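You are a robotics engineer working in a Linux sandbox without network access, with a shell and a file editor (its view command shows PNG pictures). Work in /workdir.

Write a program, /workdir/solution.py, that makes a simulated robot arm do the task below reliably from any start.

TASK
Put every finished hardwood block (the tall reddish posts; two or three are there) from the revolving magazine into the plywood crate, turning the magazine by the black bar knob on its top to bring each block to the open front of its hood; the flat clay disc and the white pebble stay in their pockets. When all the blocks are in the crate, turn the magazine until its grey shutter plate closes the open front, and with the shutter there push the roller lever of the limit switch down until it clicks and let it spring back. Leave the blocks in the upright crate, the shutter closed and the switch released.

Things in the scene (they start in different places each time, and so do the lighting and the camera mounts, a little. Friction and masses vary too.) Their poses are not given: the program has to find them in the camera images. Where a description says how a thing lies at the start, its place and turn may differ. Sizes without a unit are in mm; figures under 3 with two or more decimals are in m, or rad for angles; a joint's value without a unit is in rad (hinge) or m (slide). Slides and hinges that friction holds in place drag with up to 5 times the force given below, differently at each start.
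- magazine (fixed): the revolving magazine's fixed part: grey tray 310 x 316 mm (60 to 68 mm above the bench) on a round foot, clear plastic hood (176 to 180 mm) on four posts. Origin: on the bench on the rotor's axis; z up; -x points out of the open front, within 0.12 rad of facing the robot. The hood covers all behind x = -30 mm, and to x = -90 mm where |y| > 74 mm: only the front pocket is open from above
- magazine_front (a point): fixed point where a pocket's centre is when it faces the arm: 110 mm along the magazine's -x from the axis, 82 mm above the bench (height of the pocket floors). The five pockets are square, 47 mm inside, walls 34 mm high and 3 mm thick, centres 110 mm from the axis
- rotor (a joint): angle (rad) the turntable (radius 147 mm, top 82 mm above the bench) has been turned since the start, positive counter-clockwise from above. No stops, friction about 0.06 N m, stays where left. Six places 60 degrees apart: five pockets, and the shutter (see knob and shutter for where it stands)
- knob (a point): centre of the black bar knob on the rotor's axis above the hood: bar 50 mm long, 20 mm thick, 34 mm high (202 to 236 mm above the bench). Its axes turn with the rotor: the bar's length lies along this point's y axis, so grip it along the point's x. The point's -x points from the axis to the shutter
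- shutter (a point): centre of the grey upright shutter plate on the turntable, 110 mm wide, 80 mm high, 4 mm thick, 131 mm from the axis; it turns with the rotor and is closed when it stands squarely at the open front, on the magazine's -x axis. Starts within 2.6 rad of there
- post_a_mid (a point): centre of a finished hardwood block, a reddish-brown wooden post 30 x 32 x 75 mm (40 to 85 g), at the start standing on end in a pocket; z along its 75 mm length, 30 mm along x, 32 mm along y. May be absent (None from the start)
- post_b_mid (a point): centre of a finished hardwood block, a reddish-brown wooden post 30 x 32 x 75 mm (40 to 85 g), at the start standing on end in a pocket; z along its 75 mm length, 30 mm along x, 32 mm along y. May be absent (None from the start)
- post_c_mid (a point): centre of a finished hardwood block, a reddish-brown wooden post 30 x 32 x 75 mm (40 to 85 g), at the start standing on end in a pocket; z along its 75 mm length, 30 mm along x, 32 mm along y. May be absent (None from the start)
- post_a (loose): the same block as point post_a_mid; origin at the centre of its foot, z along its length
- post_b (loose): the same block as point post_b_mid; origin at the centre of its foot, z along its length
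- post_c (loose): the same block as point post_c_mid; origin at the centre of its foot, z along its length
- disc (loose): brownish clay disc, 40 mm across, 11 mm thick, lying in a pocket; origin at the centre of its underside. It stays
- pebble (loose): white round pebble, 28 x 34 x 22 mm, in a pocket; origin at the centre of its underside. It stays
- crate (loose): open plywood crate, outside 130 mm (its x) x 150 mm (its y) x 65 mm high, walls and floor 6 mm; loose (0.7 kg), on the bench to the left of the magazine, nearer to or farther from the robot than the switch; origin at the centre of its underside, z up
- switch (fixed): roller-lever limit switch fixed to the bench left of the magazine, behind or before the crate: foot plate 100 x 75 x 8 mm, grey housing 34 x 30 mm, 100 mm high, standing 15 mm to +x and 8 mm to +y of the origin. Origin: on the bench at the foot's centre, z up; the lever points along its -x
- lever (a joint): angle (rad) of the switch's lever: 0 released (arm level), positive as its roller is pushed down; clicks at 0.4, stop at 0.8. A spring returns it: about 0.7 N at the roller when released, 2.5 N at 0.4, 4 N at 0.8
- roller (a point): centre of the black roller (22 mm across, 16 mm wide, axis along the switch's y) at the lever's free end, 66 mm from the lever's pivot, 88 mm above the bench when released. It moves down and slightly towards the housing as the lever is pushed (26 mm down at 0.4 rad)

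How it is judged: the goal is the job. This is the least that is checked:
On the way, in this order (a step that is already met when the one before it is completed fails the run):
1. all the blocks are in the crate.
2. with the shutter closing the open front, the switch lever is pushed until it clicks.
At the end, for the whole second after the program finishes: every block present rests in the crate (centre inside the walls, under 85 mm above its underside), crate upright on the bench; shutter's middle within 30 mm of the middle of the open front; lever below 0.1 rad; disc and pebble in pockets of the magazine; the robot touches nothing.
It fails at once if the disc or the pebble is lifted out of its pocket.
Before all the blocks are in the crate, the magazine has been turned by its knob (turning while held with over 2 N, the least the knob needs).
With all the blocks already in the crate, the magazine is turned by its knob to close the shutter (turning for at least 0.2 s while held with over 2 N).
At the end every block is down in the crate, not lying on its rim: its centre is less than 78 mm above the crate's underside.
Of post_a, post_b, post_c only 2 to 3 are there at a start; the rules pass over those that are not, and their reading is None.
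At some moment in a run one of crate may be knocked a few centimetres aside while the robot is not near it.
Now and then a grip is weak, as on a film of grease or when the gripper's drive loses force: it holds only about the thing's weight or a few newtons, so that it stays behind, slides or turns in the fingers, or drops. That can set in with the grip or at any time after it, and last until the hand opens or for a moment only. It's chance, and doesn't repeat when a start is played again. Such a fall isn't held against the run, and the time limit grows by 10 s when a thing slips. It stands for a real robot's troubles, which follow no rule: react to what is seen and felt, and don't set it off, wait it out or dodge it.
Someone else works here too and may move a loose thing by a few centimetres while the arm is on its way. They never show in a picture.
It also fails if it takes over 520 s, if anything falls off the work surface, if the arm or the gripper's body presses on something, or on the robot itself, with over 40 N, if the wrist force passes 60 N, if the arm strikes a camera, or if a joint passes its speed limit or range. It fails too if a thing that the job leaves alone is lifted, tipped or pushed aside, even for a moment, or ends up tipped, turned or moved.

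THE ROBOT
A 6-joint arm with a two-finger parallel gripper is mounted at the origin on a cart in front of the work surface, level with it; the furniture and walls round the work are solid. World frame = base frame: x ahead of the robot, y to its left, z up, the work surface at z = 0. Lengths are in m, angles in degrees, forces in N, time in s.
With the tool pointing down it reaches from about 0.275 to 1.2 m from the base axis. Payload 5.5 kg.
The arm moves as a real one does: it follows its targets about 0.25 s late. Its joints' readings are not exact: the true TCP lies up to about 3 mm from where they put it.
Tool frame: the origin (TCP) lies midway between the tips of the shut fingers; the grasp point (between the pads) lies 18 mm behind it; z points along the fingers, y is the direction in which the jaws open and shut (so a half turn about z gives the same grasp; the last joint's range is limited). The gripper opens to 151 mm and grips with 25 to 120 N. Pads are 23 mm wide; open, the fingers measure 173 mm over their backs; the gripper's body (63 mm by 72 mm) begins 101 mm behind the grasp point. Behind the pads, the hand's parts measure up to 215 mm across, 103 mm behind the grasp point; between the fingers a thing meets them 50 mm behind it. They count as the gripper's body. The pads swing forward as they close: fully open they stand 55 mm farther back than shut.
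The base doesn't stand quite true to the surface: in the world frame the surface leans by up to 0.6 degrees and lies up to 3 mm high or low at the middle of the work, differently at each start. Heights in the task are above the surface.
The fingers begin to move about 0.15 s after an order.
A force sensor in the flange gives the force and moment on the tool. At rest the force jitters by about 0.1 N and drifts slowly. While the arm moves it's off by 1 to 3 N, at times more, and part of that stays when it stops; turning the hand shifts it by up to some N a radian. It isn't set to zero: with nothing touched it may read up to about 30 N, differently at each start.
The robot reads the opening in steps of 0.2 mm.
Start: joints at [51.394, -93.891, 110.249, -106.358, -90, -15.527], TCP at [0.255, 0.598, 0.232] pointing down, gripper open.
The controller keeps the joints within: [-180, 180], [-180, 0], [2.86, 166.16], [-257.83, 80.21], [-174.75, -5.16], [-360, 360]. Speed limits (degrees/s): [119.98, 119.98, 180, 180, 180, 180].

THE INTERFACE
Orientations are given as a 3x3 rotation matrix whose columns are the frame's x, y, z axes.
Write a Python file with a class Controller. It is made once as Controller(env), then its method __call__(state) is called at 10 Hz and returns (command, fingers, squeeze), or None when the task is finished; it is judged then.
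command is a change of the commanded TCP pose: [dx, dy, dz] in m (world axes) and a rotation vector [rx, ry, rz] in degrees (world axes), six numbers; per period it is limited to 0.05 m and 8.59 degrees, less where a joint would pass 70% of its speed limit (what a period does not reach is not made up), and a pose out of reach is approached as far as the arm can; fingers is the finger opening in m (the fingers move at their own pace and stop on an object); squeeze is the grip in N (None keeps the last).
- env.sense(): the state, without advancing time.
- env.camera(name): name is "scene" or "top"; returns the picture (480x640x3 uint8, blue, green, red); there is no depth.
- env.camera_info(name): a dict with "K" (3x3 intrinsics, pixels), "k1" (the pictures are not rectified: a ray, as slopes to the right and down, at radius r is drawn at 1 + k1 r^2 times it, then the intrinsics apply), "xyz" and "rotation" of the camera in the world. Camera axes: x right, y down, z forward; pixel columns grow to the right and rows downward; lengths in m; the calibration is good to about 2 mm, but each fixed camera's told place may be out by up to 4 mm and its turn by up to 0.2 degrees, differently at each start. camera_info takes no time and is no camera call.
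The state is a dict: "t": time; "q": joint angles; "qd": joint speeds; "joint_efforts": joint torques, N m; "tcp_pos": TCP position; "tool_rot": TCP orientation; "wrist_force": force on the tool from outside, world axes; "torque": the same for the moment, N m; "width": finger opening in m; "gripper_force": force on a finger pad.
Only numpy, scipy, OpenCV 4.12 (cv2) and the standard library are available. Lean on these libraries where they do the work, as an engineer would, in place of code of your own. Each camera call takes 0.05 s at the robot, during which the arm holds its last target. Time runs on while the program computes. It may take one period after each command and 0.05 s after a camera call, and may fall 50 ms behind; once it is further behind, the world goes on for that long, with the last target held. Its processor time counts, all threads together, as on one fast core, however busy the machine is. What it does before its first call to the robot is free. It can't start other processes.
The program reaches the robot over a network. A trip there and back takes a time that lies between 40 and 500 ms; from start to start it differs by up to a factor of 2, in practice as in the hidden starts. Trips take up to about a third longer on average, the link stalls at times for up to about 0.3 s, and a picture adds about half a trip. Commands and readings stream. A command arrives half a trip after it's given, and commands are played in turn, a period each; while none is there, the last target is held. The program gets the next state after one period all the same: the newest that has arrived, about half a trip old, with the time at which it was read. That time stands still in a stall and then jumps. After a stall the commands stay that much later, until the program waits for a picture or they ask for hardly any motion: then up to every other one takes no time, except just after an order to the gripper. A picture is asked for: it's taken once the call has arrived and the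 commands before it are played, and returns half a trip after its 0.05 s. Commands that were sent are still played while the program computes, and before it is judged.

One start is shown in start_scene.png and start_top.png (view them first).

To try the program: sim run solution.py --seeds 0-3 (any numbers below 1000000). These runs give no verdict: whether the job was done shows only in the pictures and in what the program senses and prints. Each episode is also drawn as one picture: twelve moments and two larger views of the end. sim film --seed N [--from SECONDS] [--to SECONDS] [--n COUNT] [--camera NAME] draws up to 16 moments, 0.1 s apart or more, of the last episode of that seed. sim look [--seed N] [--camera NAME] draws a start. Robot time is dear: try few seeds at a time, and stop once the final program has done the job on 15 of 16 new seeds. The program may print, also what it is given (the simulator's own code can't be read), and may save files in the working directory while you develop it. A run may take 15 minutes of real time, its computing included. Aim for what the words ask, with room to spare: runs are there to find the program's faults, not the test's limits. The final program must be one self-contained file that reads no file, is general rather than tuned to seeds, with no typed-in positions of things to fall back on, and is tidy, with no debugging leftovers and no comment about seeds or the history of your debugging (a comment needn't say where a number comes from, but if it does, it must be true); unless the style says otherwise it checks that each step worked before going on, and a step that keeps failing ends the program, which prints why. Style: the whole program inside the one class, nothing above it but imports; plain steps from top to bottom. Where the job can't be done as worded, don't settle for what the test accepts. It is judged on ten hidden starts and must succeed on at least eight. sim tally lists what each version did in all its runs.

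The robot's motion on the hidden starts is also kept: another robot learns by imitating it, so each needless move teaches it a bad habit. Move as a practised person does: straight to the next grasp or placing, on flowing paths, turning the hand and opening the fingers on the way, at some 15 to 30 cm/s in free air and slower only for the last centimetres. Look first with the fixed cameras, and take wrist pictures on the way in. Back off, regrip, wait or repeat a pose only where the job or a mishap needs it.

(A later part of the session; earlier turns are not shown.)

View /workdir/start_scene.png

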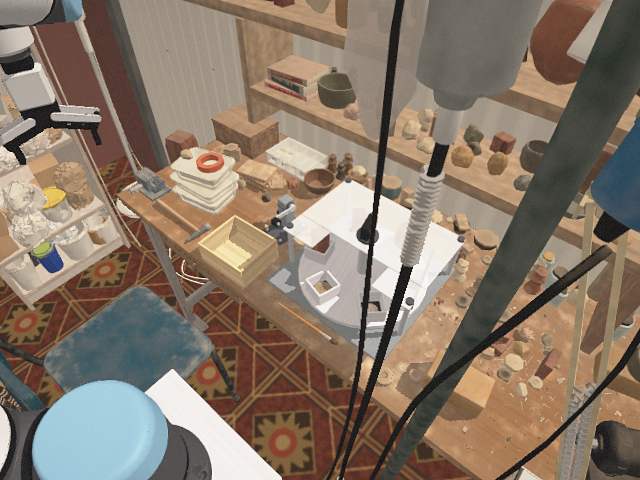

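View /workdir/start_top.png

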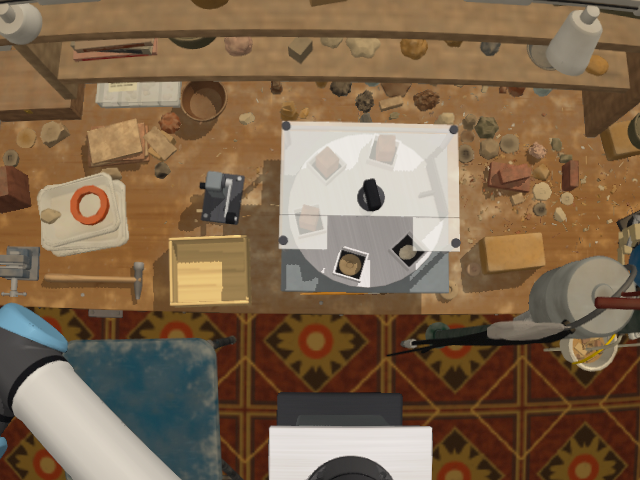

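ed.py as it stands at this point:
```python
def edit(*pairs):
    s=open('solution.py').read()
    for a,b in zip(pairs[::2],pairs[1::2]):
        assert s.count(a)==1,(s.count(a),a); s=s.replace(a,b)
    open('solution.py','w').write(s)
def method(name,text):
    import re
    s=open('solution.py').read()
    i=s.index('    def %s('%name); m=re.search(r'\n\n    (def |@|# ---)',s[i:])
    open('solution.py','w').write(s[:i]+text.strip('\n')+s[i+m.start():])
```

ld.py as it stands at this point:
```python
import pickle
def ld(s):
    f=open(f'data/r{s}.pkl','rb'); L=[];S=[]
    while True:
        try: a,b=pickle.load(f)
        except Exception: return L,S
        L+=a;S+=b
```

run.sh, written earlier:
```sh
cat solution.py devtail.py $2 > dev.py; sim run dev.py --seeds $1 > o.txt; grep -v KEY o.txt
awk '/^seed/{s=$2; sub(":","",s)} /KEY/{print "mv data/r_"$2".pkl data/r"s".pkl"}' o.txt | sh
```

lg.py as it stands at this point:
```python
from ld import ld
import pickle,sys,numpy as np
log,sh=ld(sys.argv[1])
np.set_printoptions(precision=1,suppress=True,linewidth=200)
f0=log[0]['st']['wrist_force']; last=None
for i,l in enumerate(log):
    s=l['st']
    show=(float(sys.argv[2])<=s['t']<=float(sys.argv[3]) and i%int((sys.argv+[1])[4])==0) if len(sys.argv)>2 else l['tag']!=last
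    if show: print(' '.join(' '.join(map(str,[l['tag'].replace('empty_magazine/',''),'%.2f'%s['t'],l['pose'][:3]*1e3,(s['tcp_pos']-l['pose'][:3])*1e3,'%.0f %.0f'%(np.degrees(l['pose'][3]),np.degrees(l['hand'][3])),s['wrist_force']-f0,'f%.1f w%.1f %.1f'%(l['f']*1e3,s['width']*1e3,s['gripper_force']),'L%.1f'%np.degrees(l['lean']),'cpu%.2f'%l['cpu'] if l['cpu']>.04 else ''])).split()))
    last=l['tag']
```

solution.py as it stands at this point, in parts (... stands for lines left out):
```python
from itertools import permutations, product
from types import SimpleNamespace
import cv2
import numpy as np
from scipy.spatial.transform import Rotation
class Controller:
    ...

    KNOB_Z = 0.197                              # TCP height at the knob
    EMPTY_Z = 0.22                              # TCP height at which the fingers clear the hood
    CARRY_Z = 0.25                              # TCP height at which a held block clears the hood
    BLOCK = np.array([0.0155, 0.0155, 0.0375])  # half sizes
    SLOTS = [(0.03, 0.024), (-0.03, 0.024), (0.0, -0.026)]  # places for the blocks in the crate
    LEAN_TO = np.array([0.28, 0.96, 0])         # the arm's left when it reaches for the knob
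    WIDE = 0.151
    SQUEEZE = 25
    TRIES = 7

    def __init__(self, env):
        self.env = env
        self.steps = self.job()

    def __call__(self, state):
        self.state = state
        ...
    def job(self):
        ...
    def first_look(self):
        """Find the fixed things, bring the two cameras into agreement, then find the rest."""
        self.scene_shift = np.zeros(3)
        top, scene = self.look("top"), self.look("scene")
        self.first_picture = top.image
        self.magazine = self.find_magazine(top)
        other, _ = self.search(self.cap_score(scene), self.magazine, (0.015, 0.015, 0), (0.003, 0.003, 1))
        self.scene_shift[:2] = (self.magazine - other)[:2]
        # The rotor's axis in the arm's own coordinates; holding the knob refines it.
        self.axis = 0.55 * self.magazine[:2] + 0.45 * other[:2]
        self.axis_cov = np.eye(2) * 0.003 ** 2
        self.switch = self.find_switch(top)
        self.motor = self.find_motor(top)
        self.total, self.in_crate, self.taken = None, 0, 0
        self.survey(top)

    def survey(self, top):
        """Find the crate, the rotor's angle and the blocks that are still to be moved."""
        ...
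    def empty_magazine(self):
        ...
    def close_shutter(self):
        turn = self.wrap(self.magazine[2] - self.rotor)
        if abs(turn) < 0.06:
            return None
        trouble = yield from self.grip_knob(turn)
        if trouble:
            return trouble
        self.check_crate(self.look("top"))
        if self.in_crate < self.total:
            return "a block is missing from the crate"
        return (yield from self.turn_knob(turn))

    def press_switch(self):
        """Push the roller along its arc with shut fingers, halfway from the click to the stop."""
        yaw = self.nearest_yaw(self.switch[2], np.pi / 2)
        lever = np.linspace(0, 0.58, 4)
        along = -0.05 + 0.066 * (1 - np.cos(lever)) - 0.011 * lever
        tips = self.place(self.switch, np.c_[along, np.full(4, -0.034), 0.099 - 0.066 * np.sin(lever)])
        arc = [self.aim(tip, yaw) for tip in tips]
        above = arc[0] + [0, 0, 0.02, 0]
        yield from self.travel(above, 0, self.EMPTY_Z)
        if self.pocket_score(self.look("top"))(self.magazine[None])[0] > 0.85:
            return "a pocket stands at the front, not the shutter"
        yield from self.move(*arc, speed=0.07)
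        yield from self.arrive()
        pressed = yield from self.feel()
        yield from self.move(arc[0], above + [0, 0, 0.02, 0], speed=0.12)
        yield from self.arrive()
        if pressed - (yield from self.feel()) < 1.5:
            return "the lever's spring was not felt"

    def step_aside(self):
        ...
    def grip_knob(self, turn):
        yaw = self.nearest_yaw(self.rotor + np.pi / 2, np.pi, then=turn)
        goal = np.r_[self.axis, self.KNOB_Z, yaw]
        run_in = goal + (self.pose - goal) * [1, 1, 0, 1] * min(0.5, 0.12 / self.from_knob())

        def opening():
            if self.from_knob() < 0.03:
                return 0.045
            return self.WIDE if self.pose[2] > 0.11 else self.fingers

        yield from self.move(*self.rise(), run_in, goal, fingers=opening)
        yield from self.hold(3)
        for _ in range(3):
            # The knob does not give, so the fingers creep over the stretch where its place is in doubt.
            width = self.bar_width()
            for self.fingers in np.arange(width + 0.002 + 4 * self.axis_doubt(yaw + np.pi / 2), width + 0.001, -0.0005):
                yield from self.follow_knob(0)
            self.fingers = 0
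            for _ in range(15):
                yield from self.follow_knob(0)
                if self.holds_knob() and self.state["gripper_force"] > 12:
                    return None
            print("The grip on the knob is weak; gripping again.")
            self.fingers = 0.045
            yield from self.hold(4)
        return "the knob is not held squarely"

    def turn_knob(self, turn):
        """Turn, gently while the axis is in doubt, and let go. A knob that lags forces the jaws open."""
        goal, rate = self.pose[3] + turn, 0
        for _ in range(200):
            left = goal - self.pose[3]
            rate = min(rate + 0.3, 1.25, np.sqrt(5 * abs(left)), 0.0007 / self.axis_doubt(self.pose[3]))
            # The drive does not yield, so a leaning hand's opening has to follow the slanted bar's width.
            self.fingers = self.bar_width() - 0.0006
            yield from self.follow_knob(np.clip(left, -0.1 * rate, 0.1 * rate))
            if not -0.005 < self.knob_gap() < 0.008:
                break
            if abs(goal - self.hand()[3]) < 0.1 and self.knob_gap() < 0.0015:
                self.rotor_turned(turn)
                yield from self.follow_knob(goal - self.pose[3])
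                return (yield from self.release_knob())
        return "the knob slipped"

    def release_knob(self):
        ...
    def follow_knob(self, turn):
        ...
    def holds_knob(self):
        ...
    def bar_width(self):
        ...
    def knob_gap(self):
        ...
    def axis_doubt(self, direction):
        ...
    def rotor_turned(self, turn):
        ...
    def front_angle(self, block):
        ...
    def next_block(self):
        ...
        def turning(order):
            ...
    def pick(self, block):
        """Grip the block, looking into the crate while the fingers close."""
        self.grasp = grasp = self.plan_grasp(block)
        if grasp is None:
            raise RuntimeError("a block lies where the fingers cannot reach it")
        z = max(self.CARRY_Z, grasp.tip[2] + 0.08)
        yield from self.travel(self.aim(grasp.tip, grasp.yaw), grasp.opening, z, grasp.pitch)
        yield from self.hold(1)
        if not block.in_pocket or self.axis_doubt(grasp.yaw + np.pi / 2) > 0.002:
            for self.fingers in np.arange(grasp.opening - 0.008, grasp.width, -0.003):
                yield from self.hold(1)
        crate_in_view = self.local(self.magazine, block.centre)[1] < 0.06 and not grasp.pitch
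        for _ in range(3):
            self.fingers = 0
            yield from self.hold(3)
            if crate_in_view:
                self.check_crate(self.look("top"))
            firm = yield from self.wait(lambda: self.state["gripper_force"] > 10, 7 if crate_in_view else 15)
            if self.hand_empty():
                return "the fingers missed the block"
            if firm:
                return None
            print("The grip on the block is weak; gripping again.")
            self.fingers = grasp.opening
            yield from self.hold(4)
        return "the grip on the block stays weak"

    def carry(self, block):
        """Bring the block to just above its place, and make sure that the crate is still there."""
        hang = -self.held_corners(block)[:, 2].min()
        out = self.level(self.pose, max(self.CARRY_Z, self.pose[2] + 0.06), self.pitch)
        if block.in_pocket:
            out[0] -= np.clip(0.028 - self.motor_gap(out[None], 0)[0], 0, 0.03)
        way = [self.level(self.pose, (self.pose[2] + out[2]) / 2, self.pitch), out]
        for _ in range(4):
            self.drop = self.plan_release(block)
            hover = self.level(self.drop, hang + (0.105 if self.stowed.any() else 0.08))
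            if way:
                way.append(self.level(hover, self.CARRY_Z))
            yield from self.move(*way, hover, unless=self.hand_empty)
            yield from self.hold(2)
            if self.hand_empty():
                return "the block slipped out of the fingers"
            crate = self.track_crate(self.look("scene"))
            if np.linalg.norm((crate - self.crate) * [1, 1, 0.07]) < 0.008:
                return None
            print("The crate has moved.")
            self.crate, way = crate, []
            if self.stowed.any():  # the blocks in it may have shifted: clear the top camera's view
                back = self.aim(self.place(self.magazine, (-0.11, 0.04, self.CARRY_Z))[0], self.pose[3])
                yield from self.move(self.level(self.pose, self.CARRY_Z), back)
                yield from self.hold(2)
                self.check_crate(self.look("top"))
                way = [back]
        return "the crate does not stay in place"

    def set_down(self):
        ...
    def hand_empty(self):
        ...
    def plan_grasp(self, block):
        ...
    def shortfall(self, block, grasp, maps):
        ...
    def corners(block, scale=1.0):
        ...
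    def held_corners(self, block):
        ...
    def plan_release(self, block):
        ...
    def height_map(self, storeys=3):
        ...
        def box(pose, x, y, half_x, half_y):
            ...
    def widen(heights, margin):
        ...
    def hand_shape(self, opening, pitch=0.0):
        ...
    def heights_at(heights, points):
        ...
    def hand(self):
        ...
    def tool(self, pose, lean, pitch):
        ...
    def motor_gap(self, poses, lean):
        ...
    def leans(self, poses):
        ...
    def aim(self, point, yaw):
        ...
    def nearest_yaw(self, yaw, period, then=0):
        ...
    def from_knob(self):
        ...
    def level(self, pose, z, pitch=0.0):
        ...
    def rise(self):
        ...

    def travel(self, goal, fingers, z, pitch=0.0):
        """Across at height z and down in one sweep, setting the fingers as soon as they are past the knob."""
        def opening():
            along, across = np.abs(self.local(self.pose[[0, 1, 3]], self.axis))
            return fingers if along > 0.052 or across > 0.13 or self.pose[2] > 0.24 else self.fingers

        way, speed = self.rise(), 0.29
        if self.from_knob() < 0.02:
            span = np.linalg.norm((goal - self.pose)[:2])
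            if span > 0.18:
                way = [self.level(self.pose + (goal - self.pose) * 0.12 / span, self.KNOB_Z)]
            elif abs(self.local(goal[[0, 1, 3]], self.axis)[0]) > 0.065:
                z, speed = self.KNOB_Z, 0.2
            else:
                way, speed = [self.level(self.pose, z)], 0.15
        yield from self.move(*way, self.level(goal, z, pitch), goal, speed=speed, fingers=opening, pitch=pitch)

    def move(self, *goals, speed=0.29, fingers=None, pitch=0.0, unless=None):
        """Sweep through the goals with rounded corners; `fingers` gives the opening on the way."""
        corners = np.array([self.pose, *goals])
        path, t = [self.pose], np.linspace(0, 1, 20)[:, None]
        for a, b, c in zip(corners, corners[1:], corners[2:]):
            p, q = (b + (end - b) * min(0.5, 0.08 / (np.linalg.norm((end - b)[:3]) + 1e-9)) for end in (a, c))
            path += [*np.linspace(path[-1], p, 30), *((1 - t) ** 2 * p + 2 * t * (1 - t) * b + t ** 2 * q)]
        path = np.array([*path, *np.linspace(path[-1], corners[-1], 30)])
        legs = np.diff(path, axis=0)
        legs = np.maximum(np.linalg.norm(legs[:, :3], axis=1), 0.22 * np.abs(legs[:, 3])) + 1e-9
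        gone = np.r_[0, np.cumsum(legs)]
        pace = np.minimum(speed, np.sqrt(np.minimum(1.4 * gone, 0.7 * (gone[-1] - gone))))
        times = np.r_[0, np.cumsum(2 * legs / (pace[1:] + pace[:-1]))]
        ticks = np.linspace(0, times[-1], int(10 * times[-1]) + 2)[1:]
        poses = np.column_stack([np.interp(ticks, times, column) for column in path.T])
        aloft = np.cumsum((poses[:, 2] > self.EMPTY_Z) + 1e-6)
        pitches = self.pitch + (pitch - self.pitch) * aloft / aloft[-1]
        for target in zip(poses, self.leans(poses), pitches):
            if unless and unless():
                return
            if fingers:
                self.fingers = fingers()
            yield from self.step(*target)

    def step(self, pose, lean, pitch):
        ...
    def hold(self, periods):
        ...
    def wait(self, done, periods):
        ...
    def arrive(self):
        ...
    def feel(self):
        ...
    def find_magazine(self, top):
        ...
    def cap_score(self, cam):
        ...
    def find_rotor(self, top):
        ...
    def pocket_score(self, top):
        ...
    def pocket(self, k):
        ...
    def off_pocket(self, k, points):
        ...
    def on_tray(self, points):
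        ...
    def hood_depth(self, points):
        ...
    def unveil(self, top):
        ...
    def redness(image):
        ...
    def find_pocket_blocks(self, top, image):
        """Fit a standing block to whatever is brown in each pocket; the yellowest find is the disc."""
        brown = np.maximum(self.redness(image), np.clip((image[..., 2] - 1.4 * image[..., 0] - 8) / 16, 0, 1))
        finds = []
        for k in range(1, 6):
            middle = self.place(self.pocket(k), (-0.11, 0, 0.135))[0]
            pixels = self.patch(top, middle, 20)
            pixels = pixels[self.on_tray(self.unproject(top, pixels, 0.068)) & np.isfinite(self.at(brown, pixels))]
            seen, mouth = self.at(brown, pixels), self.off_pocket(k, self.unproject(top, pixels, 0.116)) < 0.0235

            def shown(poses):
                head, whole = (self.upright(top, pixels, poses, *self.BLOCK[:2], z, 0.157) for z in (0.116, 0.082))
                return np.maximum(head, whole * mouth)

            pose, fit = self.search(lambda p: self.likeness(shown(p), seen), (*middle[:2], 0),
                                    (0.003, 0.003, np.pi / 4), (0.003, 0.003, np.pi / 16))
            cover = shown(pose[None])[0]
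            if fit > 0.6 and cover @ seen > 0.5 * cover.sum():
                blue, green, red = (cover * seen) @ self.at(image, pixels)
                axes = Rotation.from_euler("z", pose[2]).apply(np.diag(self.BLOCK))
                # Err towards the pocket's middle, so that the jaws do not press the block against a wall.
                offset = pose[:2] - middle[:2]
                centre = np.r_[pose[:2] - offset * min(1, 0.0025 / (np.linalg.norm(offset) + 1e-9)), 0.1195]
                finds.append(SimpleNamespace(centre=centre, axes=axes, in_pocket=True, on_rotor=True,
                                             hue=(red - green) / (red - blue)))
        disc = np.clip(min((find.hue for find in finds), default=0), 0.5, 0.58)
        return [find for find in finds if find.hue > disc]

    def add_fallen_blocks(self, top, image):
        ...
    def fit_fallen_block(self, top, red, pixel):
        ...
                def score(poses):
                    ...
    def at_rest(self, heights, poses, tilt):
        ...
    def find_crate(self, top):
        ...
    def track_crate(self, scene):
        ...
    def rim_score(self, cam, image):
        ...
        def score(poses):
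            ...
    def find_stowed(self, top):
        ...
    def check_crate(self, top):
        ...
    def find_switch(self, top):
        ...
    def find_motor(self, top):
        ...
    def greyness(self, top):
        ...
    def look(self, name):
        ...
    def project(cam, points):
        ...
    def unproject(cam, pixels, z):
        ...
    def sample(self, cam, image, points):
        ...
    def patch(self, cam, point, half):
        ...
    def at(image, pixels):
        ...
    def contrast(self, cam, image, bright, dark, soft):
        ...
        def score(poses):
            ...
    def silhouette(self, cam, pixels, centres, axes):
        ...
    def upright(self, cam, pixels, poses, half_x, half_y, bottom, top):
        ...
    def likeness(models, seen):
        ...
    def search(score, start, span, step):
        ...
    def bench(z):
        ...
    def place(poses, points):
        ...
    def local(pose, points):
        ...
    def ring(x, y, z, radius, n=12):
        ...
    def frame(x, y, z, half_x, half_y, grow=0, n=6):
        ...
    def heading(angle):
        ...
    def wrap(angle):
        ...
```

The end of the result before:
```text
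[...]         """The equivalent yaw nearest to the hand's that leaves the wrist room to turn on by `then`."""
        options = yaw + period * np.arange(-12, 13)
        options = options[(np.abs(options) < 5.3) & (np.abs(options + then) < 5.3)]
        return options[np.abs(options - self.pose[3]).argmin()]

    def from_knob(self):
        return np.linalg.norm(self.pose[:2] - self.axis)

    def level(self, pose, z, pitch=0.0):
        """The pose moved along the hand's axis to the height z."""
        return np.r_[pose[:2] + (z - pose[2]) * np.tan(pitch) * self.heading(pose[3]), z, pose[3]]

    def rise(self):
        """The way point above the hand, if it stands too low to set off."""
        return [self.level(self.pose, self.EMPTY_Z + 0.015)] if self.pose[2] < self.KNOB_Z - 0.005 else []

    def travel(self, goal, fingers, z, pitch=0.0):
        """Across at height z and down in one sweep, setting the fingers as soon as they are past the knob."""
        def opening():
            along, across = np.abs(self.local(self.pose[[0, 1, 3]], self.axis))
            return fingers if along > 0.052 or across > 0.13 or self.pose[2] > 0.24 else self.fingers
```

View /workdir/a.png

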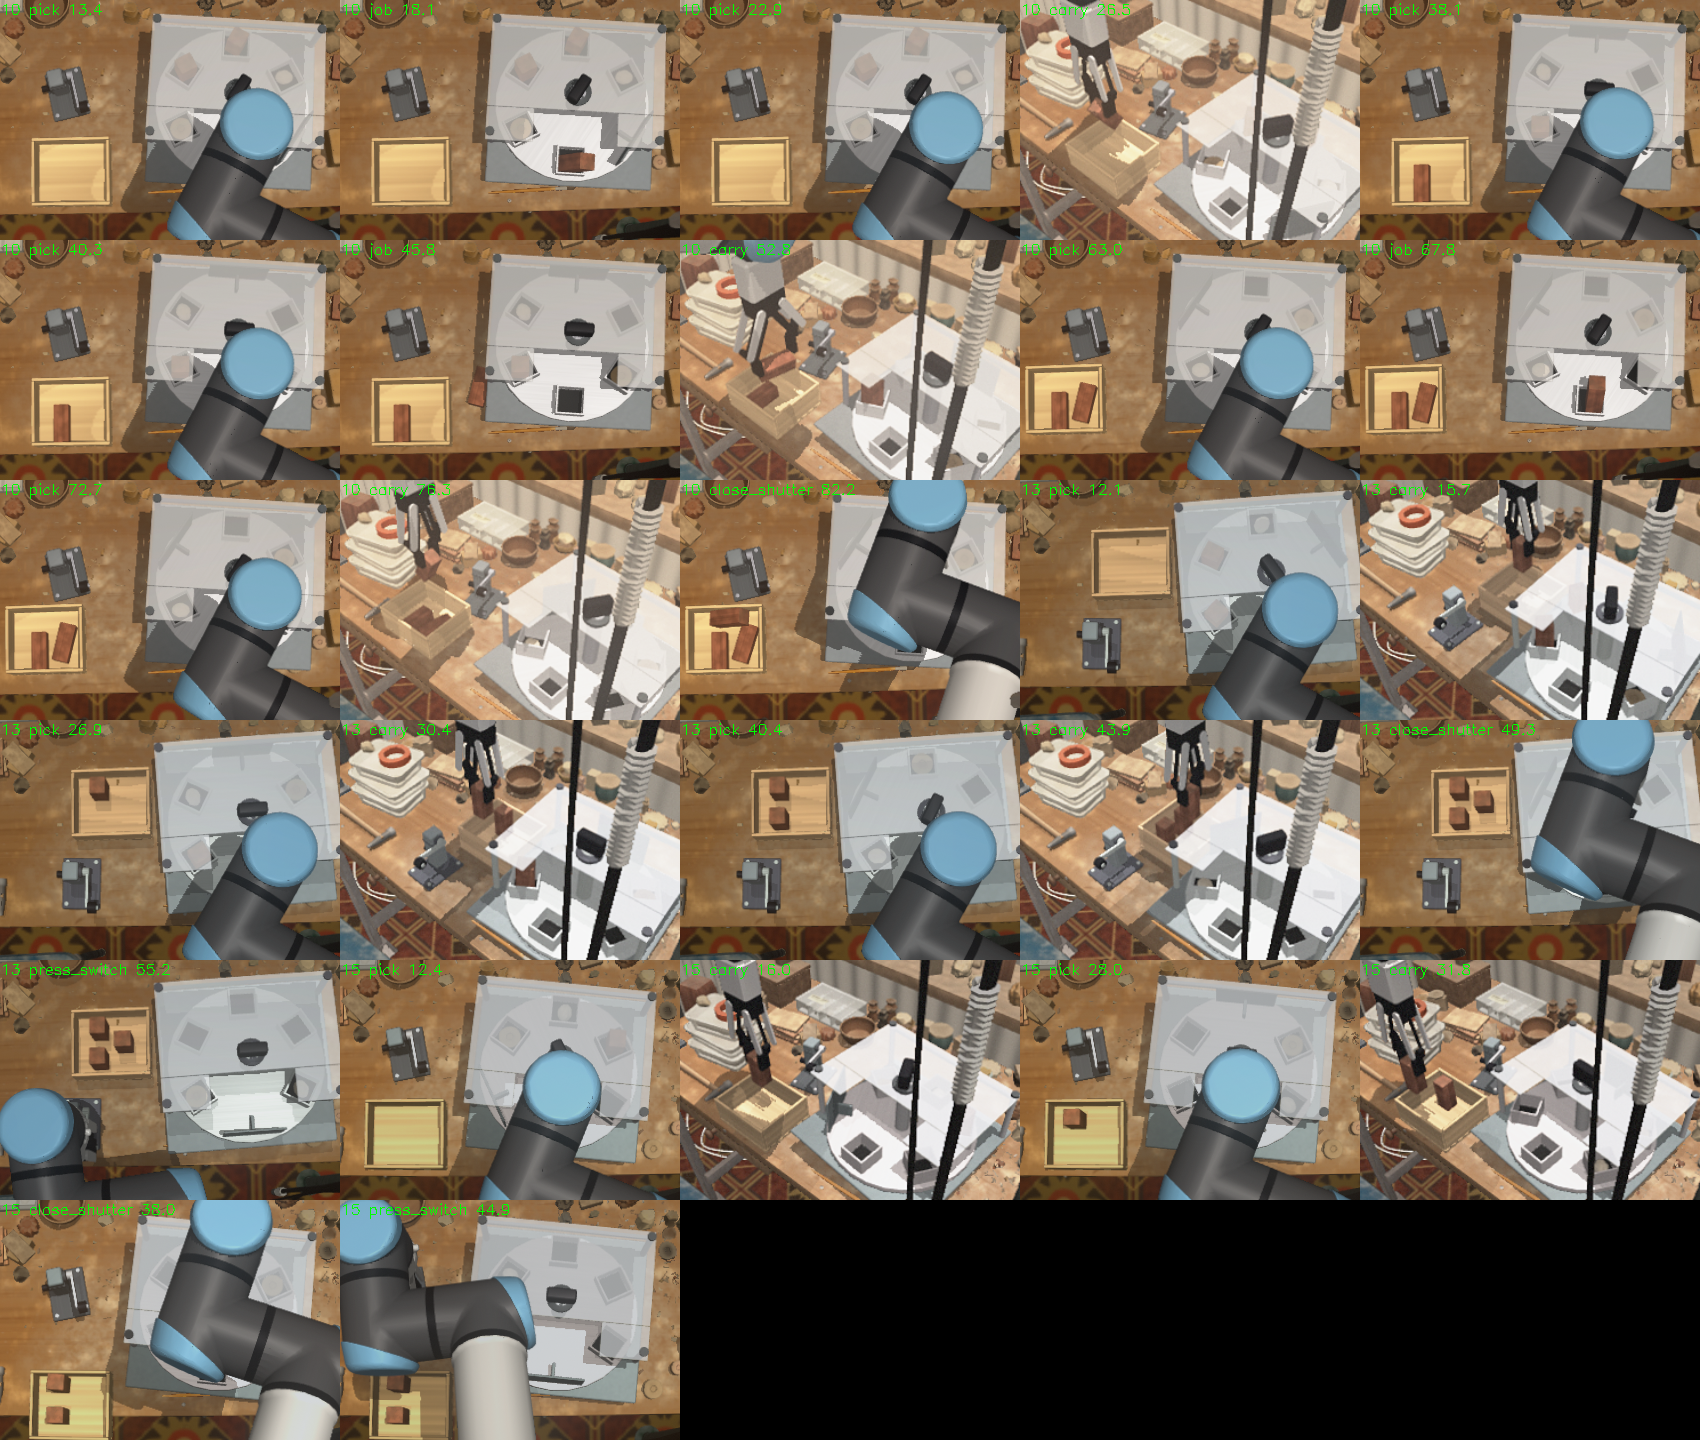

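```bash
cd /workdir; python3 - <<'E'
from ed import *
edit("self.WIDE if self.pose[2] > 0.11","self.WIDE if self.pose[2] > 0.13",
"        yield from self.move(*self.rise(), run_in, goal, fingers=opening)","        speed = min(self.SPEED, self.from_knob())  # a short way must still leave the fingers time to open\n        yield from self.move(*self.rise(), run_in, goal, speed=speed, fingers=opening)",
"way, speed = self.rise(), 0.29","way, speed = self.rise(), self.SPEED","speed=0.29,","speed=SPEED,",
"    WIDE = 0.151\n    SQUEEZE = 25\n    TRIES = 7\n","""    WIDE = 0.151                                # full opening of the jaws
    SQUEEZE = 25                                # N
    SPEED = 0.29                                # m/s in free air
    TRIES = 7                                   # mishaps before giving up
""",
'''            if not -0.005 < self.knob_gap() < 0.008:
                break
            if abs(goal - self.hand()[3]) < 0.1 and self.knob_gap() < 0.0015:
                self.rotor_turned(turn)
                yield from self.follow_knob(goal - self.pose[3])
                return (yield from self.release_knob())
''','''            behind, gap = abs(goal - self.hand()[3]), self.knob_gap()
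            if behind < 0.1 and -0.005 < gap < 0.0015:
                self.rotor_turned(turn)
                yield from self.follow_knob(goal - self.pose[3])
                return (yield from self.release_knob())
            if behind < 0.01 or not -0.005 < gap < 0.008:
                break
''',
'''        self.survey(top)

''','''        self.survey(top)
        self.crate_bias = np.clip(self.track_crate(scene) - self.crate, -0.007, 0.007)

''',
'''            crate = self.track_crate(self.look("scene"))
            if np.linalg.norm((crate - self.crate) * [1, 1, 0.07]) < 0.008:
''','''            crate = self.track_crate(self.look("scene")) - self.crate_bias
            if np.linalg.norm((crate - self.crate) * [1, 1, 0.07]) < 0.009:
''',
'''                self.check_crate(self.look("top"))
                way = [back]
''','''                self.check_crate(self.look("top"))
                self.crate_bias += crate - self.crate
                way = [back]
''',"default=0), 0.5, 0.58)","default=0), 0.5, 0.6)")
E
cat > clr2.py <<'E'
from ld import ld
from solution import *
import sys
for sd in sys.argv[1:]:
    log,sh=ld(sd); s=Controller(None); s.__dict__.update(sh[-1]['vars']); s.magazine=np.r_[s.axis,s.magazine[2]]; o={}; gf=0; F=[]
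    for l in log:
        st=l['st']; w=st['width']; h=w/2; sb=.08*(1-np.sqrt(1-(w/.16)**2))
        rows=[(.012,h,0),(.012,h+.011,0),(.012,h+.011,.02),(.02,h+.022,.038),(.021,h+.033,.055)]
        P=np.array([(t*x,sg*y,-z-sb) for x,y,z in rows for sg in(-1,1) for t in(-1,0,1)])@st['tool_rot'].T+st['tcp_pos']
        f=lambda a,b:np.where((a>0)&(b>0),np.hypot(a,b),np.maximum(a,b)).min()*1e3
        k=f(np.linalg.norm(P[:,:2]-s.axis,axis=1)-.027,P[:,2]-.236) if np.linalg.norm(l['hand'][:2]-s.axis)>.012 else 99
        hd=f(-s.hood_depth(P),np.abs(P[:,2]-.178)-.002)
        for n,v in(('knob',k),('hood',hd)):
            if v<o.get(n,(99,))[0]: o[n]=(round(v),l['tag'].replace('empty_magazine/',''),round(st['t'],1),round(w*1e3))
        gf=max(gf,st['gripper_force'])
        if 'feel' in l['tag']: F.append(st['wrist_force'][2])
    c=SimpleNamespace(**sh[-1]['cam']); c.image=c.image.astype(np.float32)
    print(sd,o,'pad %.0f'%gf,'press %.1f'%(F[1]-F[-1]) if len(F)>2 else '','pk %.2f'%s.pocket_score(c)(sh[-1]['vars']['magazine'][None])[0])
E
python3 clr2.py 1 2 3 4 5 6 13 15
cat > inj2.py <<'E'
Dev=Controller
class Controller(Dev):
    k=0
    def tweak(s,r):
        if s.where().endswith('turn_knob/follow_knob') and len(s.blocks)==1 and s.k>=0:
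            s.k+=1
            if s.k>4: return r[0],min(.06,.02+.004*(s.k-4)),r[2]
        elif s.k>0: s.k=-1
        return r
E
sh run.sh 11 inj2.py; python3 clr2.py 11
```

```text
1 {'hood': (15, 'close_shutter/turn_knob/follow_knob', 40.6, 21), 'knob': (16, 'close_shutter/grip_knob/follow_knob', 36.7, 144)} pad 33 press 2.3 pk 0.16
2 {'hood': (16, 'pick/hold', 27.6, 105), 'knob': (16, 'pick/travel/move', 12.8, 151)} pad 30 press 3.5 pk 0.13
3 {'hood': (13, 'pick/hold', 13.1, 98), 'knob': (16, 'grip_knob/hold', 4.9, 151)} pad 28 press 3.2 pk 0.11
4 {'hood': (14, 'pick/hold', 27.4, 97), 'knob': (14, 'close_shutter/grip_knob/follow_knob', 36.0, 147)} pad 32 press 4.7 pk 0.25
5 {'hood': (18, 'close_shutter/turn_knob/release_knob/wait/hold', 66.4, 19), 'knob': (15, 'close_shutter/grip_knob/follow_knob', 61.7, 145)} pad 27 press 3.5 pk 0.18
6 {'hood': (17, 'pick/hold', 12.4, 90), 'knob': (14, 'grip_knob/follow_knob', 21.2, 143)} pad 29 press 5.3 pk 0.15
13 {'hood': (14, 'pick/hold', 40.2, 100), 'knob': (15, 'grip_knob/hold', 4.6, 146)} pad 31 press 3.8 pk 0.21
15 {'hood': (17, 'pick/hold', 12.3, 90), 'knob': (11, 'grip_knob/follow_knob', 4.9, 145)} pad 33 press 3.7 pk 0.22
seed 11: ran (56.96 s, 0.78 s of it while the program computed)
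  peaks (forces smoothed over 0.04 s; joint_speed as a share of its limit): {'wrist_N': 27.64, 'joint_speed': 0.4}; upsets: ['crate knocked at 32.2 s']
  printed:
    Looking again: the knob slipped
    Done: blocks in the crate, shutter closed, switch pressed and released.
    felt-seen [7.3 0.4] felt-top [ 6.6 -0.8] maxlean 2.9 n 2
seed 11 drawn, picture: /workdir/pics/film_62_11.png
1 run
11 {'hood': (15, 'pick/hold', 13.0, 103), 'knob': (15, 'grip_knob/hold', 30.8, 148)} pad 29 press 3.0 pk 0.27
```

```bash
cd /workdir; sed -i 's/(yield from self.feel()) < 1.5/(yield from self.feel()) < 1.2/' solution.py; sed -n '500,$p' solution.py; awk 'length>120{print FILENAME": "FNR}' solution.py
```

```text

    def travel(self, goal, fingers, z, pitch=0.0):
        """Across at height z and down in one sweep, setting the fingers as soon as they are past the knob."""
        def opening():
            along, across = np.abs(self.local(self.pose[[0, 1, 3]], self.axis))
            return fingers if along > 0.052 or across > 0.13 or self.pose[2] > 0.24 else self.fingers

        way, speed = self.rise(), self.SPEED
        if self.from_knob() < 0.02:
            span = np.linalg.norm((goal - self.pose)[:2])
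            if span > 0.18:
                way = [self.level(self.pose + (goal - self.pose) * 0.12 / span, self.KNOB_Z)]
            elif abs(self.local(goal[[0, 1, 3]], self.axis)[0]) > 0.065:
                z, speed = self.KNOB_Z, 0.2
            else:
                way, speed = [self.level(self.pose, z)], 0.15
        yield from self.move(*way, self.level(goal, z, pitch), goal, speed=speed, fingers=opening, pitch=pitch)

    def move(self, *goals, speed=SPEED, fingers=None, pitch=0.0, unless=None):
        """Sweep through the goals with rounded corners; `fingers` gives the opening on the way."""
        corners = np.array([self.pose, *goals])
        path, t = [self.pose], np.linspace(0, 1, 20)[:, None]
        for a, b, c in zip(corners, corners[1:], corners[2:]):
            p, q = (b + (end - b) * min(0.5, 0.08 / (np.linalg.norm((end - b)[:3]) + 1e-9)) for end in (a, c))
            path += [*np.linspace(path[-1], p, 30), *((1 - t) ** 2 * p + 2 * t * (1 - t) * b + t ** 2 * q)]
        path = np.array([*path, *np.linspace(path[-1], corners[-1], 30)])
        legs = np.diff(path, axis=0)
        legs = np.maximum(np.linalg.norm(legs[:, :3], axis=1), 0.22 * np.abs(legs[:, 3])) + 1e-9
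        gone = np.r_[0, np.cumsum(legs)]
        pace = np.minimum(speed, np.sqrt(np.minimum(1.4 * gone, 0.7 * (gone[-1] - gone))))
        times = np.r_[0, np.cumsum(2 * legs / (pace[1:] + pace[:-1]))]
        ticks = np.linspace(0, times[-1], int(10 * times[-1]) + 2)[1:]
        poses = np.column_stack([np.interp(ticks, times, column) for column in path.T])
        aloft = np.cumsum((poses[:, 2] > self.EMPTY_Z) + 1e-6)
        pitches = self.pitch + (pitch - self.pitch) * aloft / aloft[-1]
        for target in zip(poses, self.leans(poses), pitches):
            if unless and unless():
                return
            if fingers:
                self.fingers = fingers()
            yield from self.step(*target)

    def step(self, pose, lean, pitch):
        """Command a pose, over more than one period if the turn is too much for one."""
        old_place, old_turn = self.tool(self.pose, self.lean, self.pitch)
        place, turn = self.tool(pose, lean, pitch)
        self.pose, self.lean, self.pitch = pose, lean, pitch
        command = np.r_[place - old_place, (turn * old_turn.inv()).as_rotvec(degrees=True)]
        periods = 1 + int(np.linalg.norm(command[3:]) / 8.4)
        for _ in range(periods):
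            yield command / periods, float(self.fingers), self.SQUEEZE

    def hold(self, periods):
        for _ in range(periods):
            yield from self.step(self.pose, self.lean, self.pitch)

    def wait(self, done, periods):
        for _ in range(periods):
            yield from self.hold(1)
            if done():
                return True
        return False

    def arrive(self):
        if not (yield from self.wait(lambda: np.linalg.norm((self.hand() - self.pose)[:3]) < 0.004, 30)):
            raise RuntimeError("the arm does not reach its target")

    def feel(self):
        """The upward force on the hand, averaged over a moment."""
        total = 0
        for _ in range(2):
            yield from self.hold(1)
            total += self.state["wrist_force"][2]
        return total / 2

    # ------------------------------------------------------------------ finding things

    def find_magazine(self, top):
        """Start from the black knob amid the pale hood, then fit the caps of the hood's posts."""
        grid = self.bench(0.2)
        pale = self.sample(top, top.image, grid).min(2)
        x, y, _ = grid.reshape(-1, 3)[(cv2.blur(pale, (91, 91)) - cv2.blur(pale, (17, 17))).argmax()]
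        pose, fit = self.search(self.cap_score(top), (x, y, 0), (0.016, 0.016, 0.3), (0.004, 0.004, 0.02))
        if fit < 0.25:
            raise RuntimeError("I cannot find the magazine")
        return pose

    def cap_score(self, cam):
        caps = list(product((0.13, -0.075), (-0.15, 0.15)))
        hood, cap = (np.vstack([self.ring(x, y, 0.182, r) for x, y in caps]) for r in (0.0095, 0.005))
        return self.contrast(cam, cam.image[..., 2], hood, cap, 60)

    def find_rotor(self, top):
        """The knob's bar gives the yaw but for a half turn; the five pockets' rims settle it."""
        pixels = self.patch(top, np.r_[self.magazine[:2], 0.22], 22)
        grey = self.at(top.image, pixels).mean(1)
        black = np.percentile(grey, 8)
        dark = np.clip((black - grey) / (np.median(grey) - black), -0.2, 0)
        bar, _ = self.search(lambda p: self.likeness(self.upright(top, pixels, p, 0.01, 0.025, 0.202, 0.234), dark),
                             self.magazine, (0, 0, np.pi / 2), (1, 1, 0.1))
        rim = self.pocket_score(top)
        fits = [self.search(lambda p: sum(rim(p + [0, 0, k * np.pi / 3]) for k in range(1, 6)) / 5,
                            bar + [0, 0, half], (0.001, 0.001, 0.14), (0.001, 0.001, 0.02)) for half in (0, np.pi)]
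        pose, fit = max(fits, key=lambda found: found[1])
        if fit < 0.45:
            raise RuntimeError("I cannot make out the magazine's pockets")
        return pose[2]

    def pocket_score(self, top):
        rim, inside = (self.frame(-0.11, 0, 0.116, 0.025, 0.025, grow) for grow in (0, -0.004))
        return self.contrast(top, top.image[..., 0], rim, inside, 3)

    def pocket(self, k):
        """The frame on the rotor's axis whose -x points at place k; place 0 is the shutter."""
        return np.r_[self.magazine[:2], self.rotor + k * np.pi / 3]

    def off_pocket(self, k, points):
        return np.abs(self.local(self.pocket(k), points) - [-0.11, 0]).max(-1)

    def on_tray(self, points):
        return (np.abs(self.local(self.magazine, points) + [0.018, 0]) < [0.155, 0.157]).all(-1)

    def hood_depth(self, points):
        """How far inside the hood's outline the points are."""
        p = self.local(self.magazine, points)
        x, y = p[..., 0], np.abs(p[..., 1])
        return np.minimum.reduce([np.maximum(x + 0.03, np.minimum(x + 0.09, y - 0.074)), 0.138 - x, 0.158 - y])

    def unveil(self, top):
        """The picture without the hood's haze, which shows pure over the pockets' black floors."""
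        pixels = self.patch(top, np.r_[self.magazine[:2], 0.15], 115)
        colour, on_hood = self.at(top.image, pixels), self.unproject(top, pixels, 0.178)
        depth = self.hood_depth(on_hood)
        seam = (depth > 0) & (np.abs(self.local(self.magazine, on_hood)[:, 0] + 0.03) < 0.003)
        edge = seam | (np.abs(depth) < 0.003)
        under = (depth > 0) & ~edge
        seen, on_rims = colour[under], self.unproject(top, pixels[under], 0.116)
        hazes, weights = [], []
        for k in range(1, 6):
            off = self.off_pocket(k, on_rims)
            inside = seen[(off < 0.0235) & (seen[:, 1] > 0.72 * np.median(seen[:, 1]))]
            if len(inside) > 450:
                hazes.append(inside[np.argsort(inside.sum(1))[10:60]].mean(0))
                weights.append((off + 0.01) ** -4)
        haze = (weights / np.sum(weights, 0)).T @ hazes
        colour[under] = np.where(seen[:, 1:2] < haze[:, 1:2] - 10, seen, 5 * (seen - haze))
        colour[edge & (colour[:, 0] > 0.7 * colour[:, 2])] = np.nan
        image = top.image.copy()
        image[pixels[:, 1], pixels[:, 0]] = colour
        return image

    @staticmethod
    def redness(image):
        """1 for the blocks' reddish brown; 0 for greys, the bench, plywood and clay."""
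        blue, green, red = np.moveaxis(image, -1, 0)
        hue = (red - green) / np.maximum(red - blue, 1)
        return np.clip((hue - 0.52) / 0.08, 0, 1) * np.clip((red - 1.1 * blue - 8) / 10, 0, 1)

    def find_pocket_blocks(self, top, image):
        """Fit a standing block to whatever is brown in each pocket; the yellowest find is the disc."""
        brown = np.maximum(self.redness(image), np.clip((image[..., 2] - 1.4 * image[..., 0] - 8) / 16, 0, 1))
        finds = []
        for k in range(1, 6):
            middle = self.place(self.pocket(k), (-0.11, 0, 0.135))[0]
            pixels = self.patch(top, middle, 20)
            pixels = pixels[self.on_tray(self.unproject(top, pixels, 0.068)) & np.isfinite(self.at(brown, pixels))]
            seen, mouth = self.at(brown, pixels), self.off_pocket(k, self.unproject(top, pixels, 0.116)) < 0.0235

            def shown(poses):
                head, whole = (self.upright(top, pixels, poses, *self.BLOCK[:2], z, 0.157) for z in (0.116, 0.082))
                return np.maximum(head, whole * mouth)

            pose, fit = self.search(lambda p: self.likeness(shown(p), seen), (*middle[:2], 0),
                                    (0.003, 0.003, np.pi / 4), (0.003, 0.003, np.pi / 16))
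            cover = shown(pose[None])[0]
            if fit > 0.6 and cover @ seen > 0.5 * cover.sum():
                blue, green, red = (cover * seen) @ self.at(image, pixels)
                axes = Rotation.from_euler("z", pose[2]).apply(np.diag(self.BLOCK))
                # Err towards the pocket's middle, so that the jaws do not press the block against a wall.
                offset = pose[:2] - middle[:2]
                centre = np.r_[pose[:2] - offset * min(1, 0.0025 / (np.linalg.norm(offset) + 1e-9)), 0.1195]
                finds.append(SimpleNamespace(centre=centre, axes=axes, in_pocket=True, on_rotor=True,
                                             hue=(red - green) / (red - blue)))
        disc = np.clip(min((find.hue for find in finds), default=0), 0.5, 0.6)
        return [find for find in finds if find.hue > disc]

    def add_fallen_blocks(self, top, image):
        """Fit a block to each new reddish patch that is not down in the crate or in a covered pocket."""
        red = np.nan_to_num(self.redness(image), nan=0.4)
        pixels = np.argwhere(cv2.blur(red, (5, 5)).T > 0.5)
        fresh = (self.on_tray(self.unproject(top, pixels, 0.068))
                 | (np.abs(self.at(top.image - self.first_picture, pixels)).max(1) > 12))
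        at_rim = self.unproject(top, pixels, 0.07)
        fresh &= (np.abs(self.local(self.crate, at_rim)) > [0.062, 0.072]).any(1)
        fresh &= (np.abs(at_rim[:, :2] - self.magazine[:2]) < [0.22, 0.45]).all(1)
        for block in self.blocks:
            if self.hood_depth(block.centre) > -0.02:
                fresh &= self.silhouette(top, pixels, block.centre[None], 1.2 * block.axes[None])[0] == 0
        mask = np.zeros(red.shape, np.uint8)
        mask[pixels[fresh, 1], pixels[fresh, 0]] = 1
        mask = cv2.dilate(cv2.erode(mask, np.ones((5, 5))), np.ones((9, 9)))
        _, _, stats, middles = cv2.connectedComponentsWithStats(mask)
        for middle in middles[1:][stats[1:, cv2.CC_STAT_AREA] > 250]:
            find = self.fit_fallen_block(top, red, middle)
            others = [block for block in self.blocks if np.linalg.norm(block.centre - find.centre) > 0.045]
            upright = find.axes[2, 2] > 0.99 * self.BLOCK[2]
            if find.fit > 0.6 and not (upright and len(others) < len(self.blocks)):
                self.blocks = [*others, find][:self.total]

    def fit_fallen_block(self, top, red, pixel):
        """Try the block lying and standing on each storey that could carry it, and aslant in a pocket."""
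        over_hood = self.unproject(top, pixel, 0.195)
        on_hood = self.hood_depth(over_hood)[0] > 0 and self.redness(self.at(top.image, np.intp([pixel])))[0] > 0.5
        finds = []
        for storey, z in [(3, 0.195)] if on_hood else [(1, 0.025), (2, 0.1)]:
            guess, heights = self.unproject(top, pixel, z)[0], self.height_map(storey)
            pixels = self.patch(top, guess, 30)[::2]
            in_view = ~self.on_tray(self.unproject(top, pixels, 0.066)) | (storey > 1)
            at_pocket = storey == 2 and min(self.off_pocket(k, guess) for k in range(1, 6)) < 0.025
            for tilt in (None, 0, 0.25, 0.5, 0.75) if at_pocket else (None, 0):
                def score(poses):
                    shown = in_view * self.silhouette(top, pixels, *self.at_rest(heights, poses, tilt))
                    return self.likeness(shown, self.at(red, pixels))

                pose, fit = self.search(score, (*guess[:2], 0), (0.014, 0.014, np.pi / 2), (0.007, 0.007, np.pi / 12))
                (centre,), (axes,) = self.at_rest(heights, pose[None], tilt)
                on_rotor = storey == 2 and np.linalg.norm(centre[:2] - self.magazine[:2]) < 0.125
                finds.append(SimpleNamespace(centre=centre, axes=axes, in_pocket=False, on_rotor=on_rotor, fit=fit))
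        return max(finds, key=lambda find: find.fit)

    def at_rest(self, heights, poses, tilt):
        """Centres and half axes of blocks that tilt along the yaw; with no tilt given they lie as low as they can."""
        along, slopes = np.linspace(-0.03, 0.03, 21), np.linspace(-0.9, 0.9, 19)
        ground = self.heights_at(heights, self.place(poses, np.outer(along, [1, 0, 0])))
        if tilt is None:
            z = (ground[:, None] - np.outer(np.tan(slopes), along)).max(2) + self.BLOCK[0] / np.cos(slopes)
            z, tilts = z.min(1), np.pi / 2 - slopes[z.argmin(1)]
        else:
            tilts = np.full(len(poses), tilt)
            z = np.where(tilts, 0.123, np.median(ground[:, 6:15], 1) + self.BLOCK[2])
        turns = Rotation.from_euler("ZY", np.c_[poses[:, 2], tilts]).as_matrix()
        return np.c_[poses[:, :2], z], (turns * self.BLOCK).transpose(0, 2, 1)

    def find_crate(self, top):
        """Vote for the crate's rim, a thin yellow rectangle, then fit it both ways round."""
        grid = self.bench(0.065)[::2, ::2]
        yellow = self.sample(top, top.image, self.bench(0.065)) @ np.float32([-0.6, 1, 0])
        ridge = np.minimum(cv2.morphologyEx(yellow, cv2.MORPH_TOPHAT, np.ones((7, 7))), 25)[::2, ::2]
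        candidates = []
        for yaw in np.arange(-np.pi / 2, np.pi / 2, 0.07):
            rim = self.place((0, 0, yaw), self.frame(0, 0, 0, 0.062, 0.072, n=30))
            i, j, _ = np.round(rim / 0.004 + 25).astype(int).T
            kernel = np.zeros((51, 51), np.float32)
            kernel[i, j] = 1
            votes = cv2.filter2D(ridge, -1, kernel / kernel.sum(), borderType=cv2.BORDER_CONSTANT)
            candidates.append((votes.max(), *grid.reshape(-1, 3)[votes.argmax(), :2], yaw))
        _, x, y, yaw = max(candidates)
        score = self.rim_score(top, top.image[..., 1].copy())
        fits = [self.search(score, (x, y, self.wrap(2 * yaw + half) / 2), (0.028, 0.028, 0.08), (0.004, 0.004, 0.04))
                for half in (0, np.pi)]
        pose, fit = max(fits, key=lambda found: found[1])
        if fit < 0.3:
            raise RuntimeError("I cannot find the crate")
        return pose

    def track_crate(self, scene):
        """Fit the part of the crate's rim that the scene camera sees past the hood."""
        image = scene.image[..., 1].copy()
        pixels = self.patch(scene, np.r_[self.crate[:2], 0.065], 80)
        hidden = pixels[self.hood_depth(self.unproject(scene, pixels, 0.178)) > -0.004]
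        image[hidden[:, 1], hidden[:, 0]] = np.nan
        pose, fit = self.search(self.rim_score(scene, image), self.crate, (0.068, 0.068, 0.18), (0.004, 0.004, 0.06))
        return pose if fit > 0.2 else self.crate

    def rim_score(self, cam, image):
        lines = [self.frame(0, 0, 0.065, 0.062, 0.072, grow, 12) for grow in (0, -0.007, 0.007)]

        def score(poses):
            rim, inside, outside = (self.sample(cam, image, self.place(poses, line)) for line in lines)
            ridge = np.fmax(rim - np.maximum(inside, outside), 0)
            return (ridge / (ridge + 15)).mean(-1)
        return score

    def find_stowed(self, top):
        """The cells of the bench grid that blocks in the crate take up."""
        red = self.redness(top.image)
        inside = (np.abs(self.local(self.crate, self.bench(0))) < [0.059, 0.069]).all(-1)
        low, high = (self.sample(top, red, self.bench(z)) > 0.6 for z in (0.008, 0.036))
        return cv2.morphologyEx((inside & low & high).astype(np.uint8), cv2.MORPH_OPEN, np.ones((5, 5))) > 0

    def check_crate(self, top):
        """Find the crate, and count its blocks by the floor they take up: 1000 to 2600 mm2 each."""
        self.crate = self.find_crate(top)
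        self.stowed = self.find_stowed(top)
        taken = 4 * self.stowed.sum()
        self.in_crate = np.clip(self.in_crate + (taken > self.taken + 500), (taken + 2200) // 2700, taken // 700)
        self.taken = taken

    def find_switch(self, top):
        """Find the grey foot plate on the wood left of the magazine and fit its outline."""
        grid = self.bench(0.02)
        grey = self.greyness(top)
        plate = (self.sample(top, grey, grid) > 0.75).astype(np.float32)
        beside = self.local(self.magazine, grid)
        votes = cv2.blur(plate, (37, 47)) - cv2.blur(plate, (67, 77))
        votes *= (beside[..., 1] > 0.17) & (np.abs(beside[..., 0]) < 0.2)
        x, y, _ = grid.reshape(-1, 3)[votes.argmax()]
        inside, outside = (self.frame(0, 0, 0.008, 0.05, 0.0375, grow, 10) for grow in (-0.003, 0.003))
        pose, fit = self.search(self.contrast(top, grey, inside, outside, 0.2), (x, y, 0),
                                (0.02, 0.02, 0.7), (0.004, 0.004, 0.07))
        if fit < 0.4:
            raise RuntimeError("I cannot find the switch")
        return pose

    def find_motor(self, top):
        """Points on the grey motor that hangs right of the magazine and on the shaft below it, if it is there."""
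        radius, bottom, lid = 0.039, 0.657, 0.768
        inside, outside = (np.vstack([self.ring(0, 0, bottom, r, 32)[:11], self.ring(0, 0, lid, r, 32)[-4:],
                                      np.linspace((r, 0, bottom), (r, 0, lid), 5)])
                           for r in (radius - 0.003, radius + 0.003))
        score = self.contrast(top, np.minimum(self.greyness(top), 0.85), inside, outside, 0.2)
        (x, y, _), fit = self.search(score, self.magazine * [1, 1, 0] - [0.2, 0.18, 0], (0.1, 0.09, 0), (0.003, 0.003, 1))
        if fit < 0.35:
            return np.zeros((0, 3))
        return np.vstack([self.ring(x, y, z, radius + 0.002, 20) for z in np.linspace(bottom - 0.004, lid, 7)]
                         + [self.ring(x, y, z, 0.018) for z in np.arange(bottom, 0.45, -0.02)])

    def greyness(self, top):
        """Blue over red: 1 for things as grey as the hood, about half that for wood."""
        ratio = (top.image[..., 0] + 5) / (top.image[..., 2] + 5)
        hood = self.place(self.magazine[None], self.ring(0.04, 0, 0.18, 0.06))
        return ratio / np.median(self.sample(top, ratio, hood))

    # ------------------------------------------------------------------ cameras and model fitting

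    def look(self, name):
        cam = SimpleNamespace(image=self.env.camera(name).astype(np.float32), **self.env.camera_info(name))
        if name == "scene":
            cam.xyz = cam.xyz + self.scene_shift
        return cam

    @staticmethod
    def project(cam, points):
        p = (points - np.float32(cam.xyz)) @ np.float32(cam.rotation)
        u, v = p[..., 0] / p[..., 2], p[..., 1] / p[..., 2]
        bend, k = 1 + cam.k1 * (u * u + v * v), np.float32(cam.K)
        return np.stack([k[0, 0] * u * bend + k[0, 2], k[1, 1] * v * bend + k[1, 2]], -1).astype(np.float32)

    @staticmethod
    def unproject(cam, pixels, z):
        """Where the pixels' rays meet the height z."""
        slopes = cv2.undistortPoints(np.array(pixels, float).reshape(-1, 1, 2), cam.K, np.r_[cam.k1, 0, 0, 0])[:, 0]
        rays = np.c_[slopes, np.ones(len(slopes))] @ cam.rotation.T
        return cam.xyz + rays * (z - cam.xyz[2]) / rays[:, 2:]

    def sample(self, cam, image, points):
        return cv2.remap(image, self.project(cam, points), None, cv2.INTER_LINEAR)

    def patch(self, cam, point, half):
        """The pixels of a square round a point."""
        u, v = np.clip(self.project(cam, point).round().astype(int), half, [639 - half, 479 - half])
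        return np.mgrid[u - half:u + half + 1, v - half:v + half + 1].reshape(2, -1).T

    @staticmethod
    def at(image, pixels):
        return image[pixels[:, 1], pixels[:, 0]]

    def contrast(self, cam, image, bright, dark, soft):
        """A score for poses: by how much each of a model's bright points outshines its dark partner."""
        image = np.ascontiguousarray(image)

        def score(poses):
            gap = self.sample(cam, image, self.place(poses, bright)) - self.sample(cam, image, self.place(poses, dark))
            return (gap / (np.abs(gap) + soft)).mean(-1)
        return score

    def silhouette(self, cam, pixels, centres, axes):
        """How much of each pixel each box covers; a box is its centre and its three half axes."""
        middle = self.project(cam, centres)
        edges = (self.project(cam, centres[:, None] + axes) - self.project(cam, centres[:, None] - axes)) / 2
        normals = edges[..., ::-1] * np.float32([1, -1]) / (np.linalg.norm(edges, axis=-1, keepdims=True) + 1e-6)
        reach = np.abs(normals @ edges.transpose(0, 2, 1)).sum(-1, keepdims=True)
        outside = np.abs(normals @ np.float32(pixels.T) - normals @ middle[..., None]) - reach
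        return np.clip(0.5 - 0.7 * outside.max(1), 0, 1)

    def upright(self, cam, pixels, poses, half_x, half_y, bottom, top):
        """The silhouettes of an upright box at the poses."""
        z = (bottom + top) / 2
        points = self.place(poses, [(0, 0, z), (half_x, 0, z), (0, half_y, z), (0, 0, top)])
        return self.silhouette(cam, pixels, points[:, 0], points[:, 1:] - points[:, :1])

    @staticmethod
    def likeness(models, seen):
        models, seen = models - models.mean(-1, keepdims=True), seen - seen.mean()
        return models @ seen / (np.linalg.norm(models, axis=-1) * np.linalg.norm(seen) + 1e-9)

    @staticmethod
    def search(score, start, span, step):
        """Coarse-to-fine grid search over three parameters: the best ones and their score."""
        best, span, step = (np.array(values, float) for values in (start, span, step))
        for _ in range(4):
            offsets = [np.arange(-round(a / b), round(a / b) + 1) * b for a, b in zip(span, step)]
            trials = best + np.stack(np.meshgrid(*offsets), -1).reshape(-1, 3)
            scores = score(trials)
            best, span, step = trials[scores.argmax()], np.minimum(span, step), step / 2
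        return best, scores.max()

    # ------------------------------------------------------------------ geometry

    @staticmethod
    def bench(z):
        """A 2 mm grid over the work area at height z."""
        x, y = np.mgrid[0.28:0.8:0.002, -0.3:0.5:0.002].astype(np.float32)
        return np.dstack([x, y, np.full_like(x, z)])

    @staticmethod
    def place(poses, points):
        """A thing's points in the world, for one pose or many."""
        poses = np.asarray(poses, np.float32)[..., None, :]
        x, y, z = np.asarray(points, np.float32).reshape(-1, 3).T
        cos, sin = np.cos(poses[..., 2]), np.sin(poses[..., 2])
        return np.stack(np.broadcast_arrays(poses[..., 0] + cos * x - sin * y, poses[..., 1] + sin * x + cos * y, z), -1)

    @staticmethod
    def local(pose, points):
        """The x and y of world points in a thing's frame."""
        cos, sin = np.cos(pose[2]), np.sin(pose[2])
        return (points[..., :2] - pose[:2]) @ np.array([[cos, -sin], [sin, cos]])

    @staticmethod
    def ring(x, y, z, radius, n=12):
        angles = np.arange(n) * 2 * np.pi / n
        return np.c_[x + radius * np.cos(angles), y + radius * np.sin(angles), np.full(n, z)]

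    @staticmethod
    def frame(x, y, z, half_x, half_y, grow=0, n=6):
        """n points on each side of a rectangle, moved outwards by `grow`."""
        t, out_x, out_y = np.linspace(-0.85, 0.85, n), np.full(n, half_x + grow), np.full(n, half_y + grow)
        return np.c_[x + np.r_[t * half_x, t * half_x, out_x, -out_x],
                     y + np.r_[out_y, -out_y, t * half_y, t * half_y], np.full(4 * n, z)]

    @staticmethod
    def heading(angle):
        return np.array([np.cos(angle), np.sin(angle)])

    @staticmethod
    def wrap(angle):
        return (angle + np.pi) % (2 * np.pi) - np.pi
solution.py: 821
solution.py: 921
```

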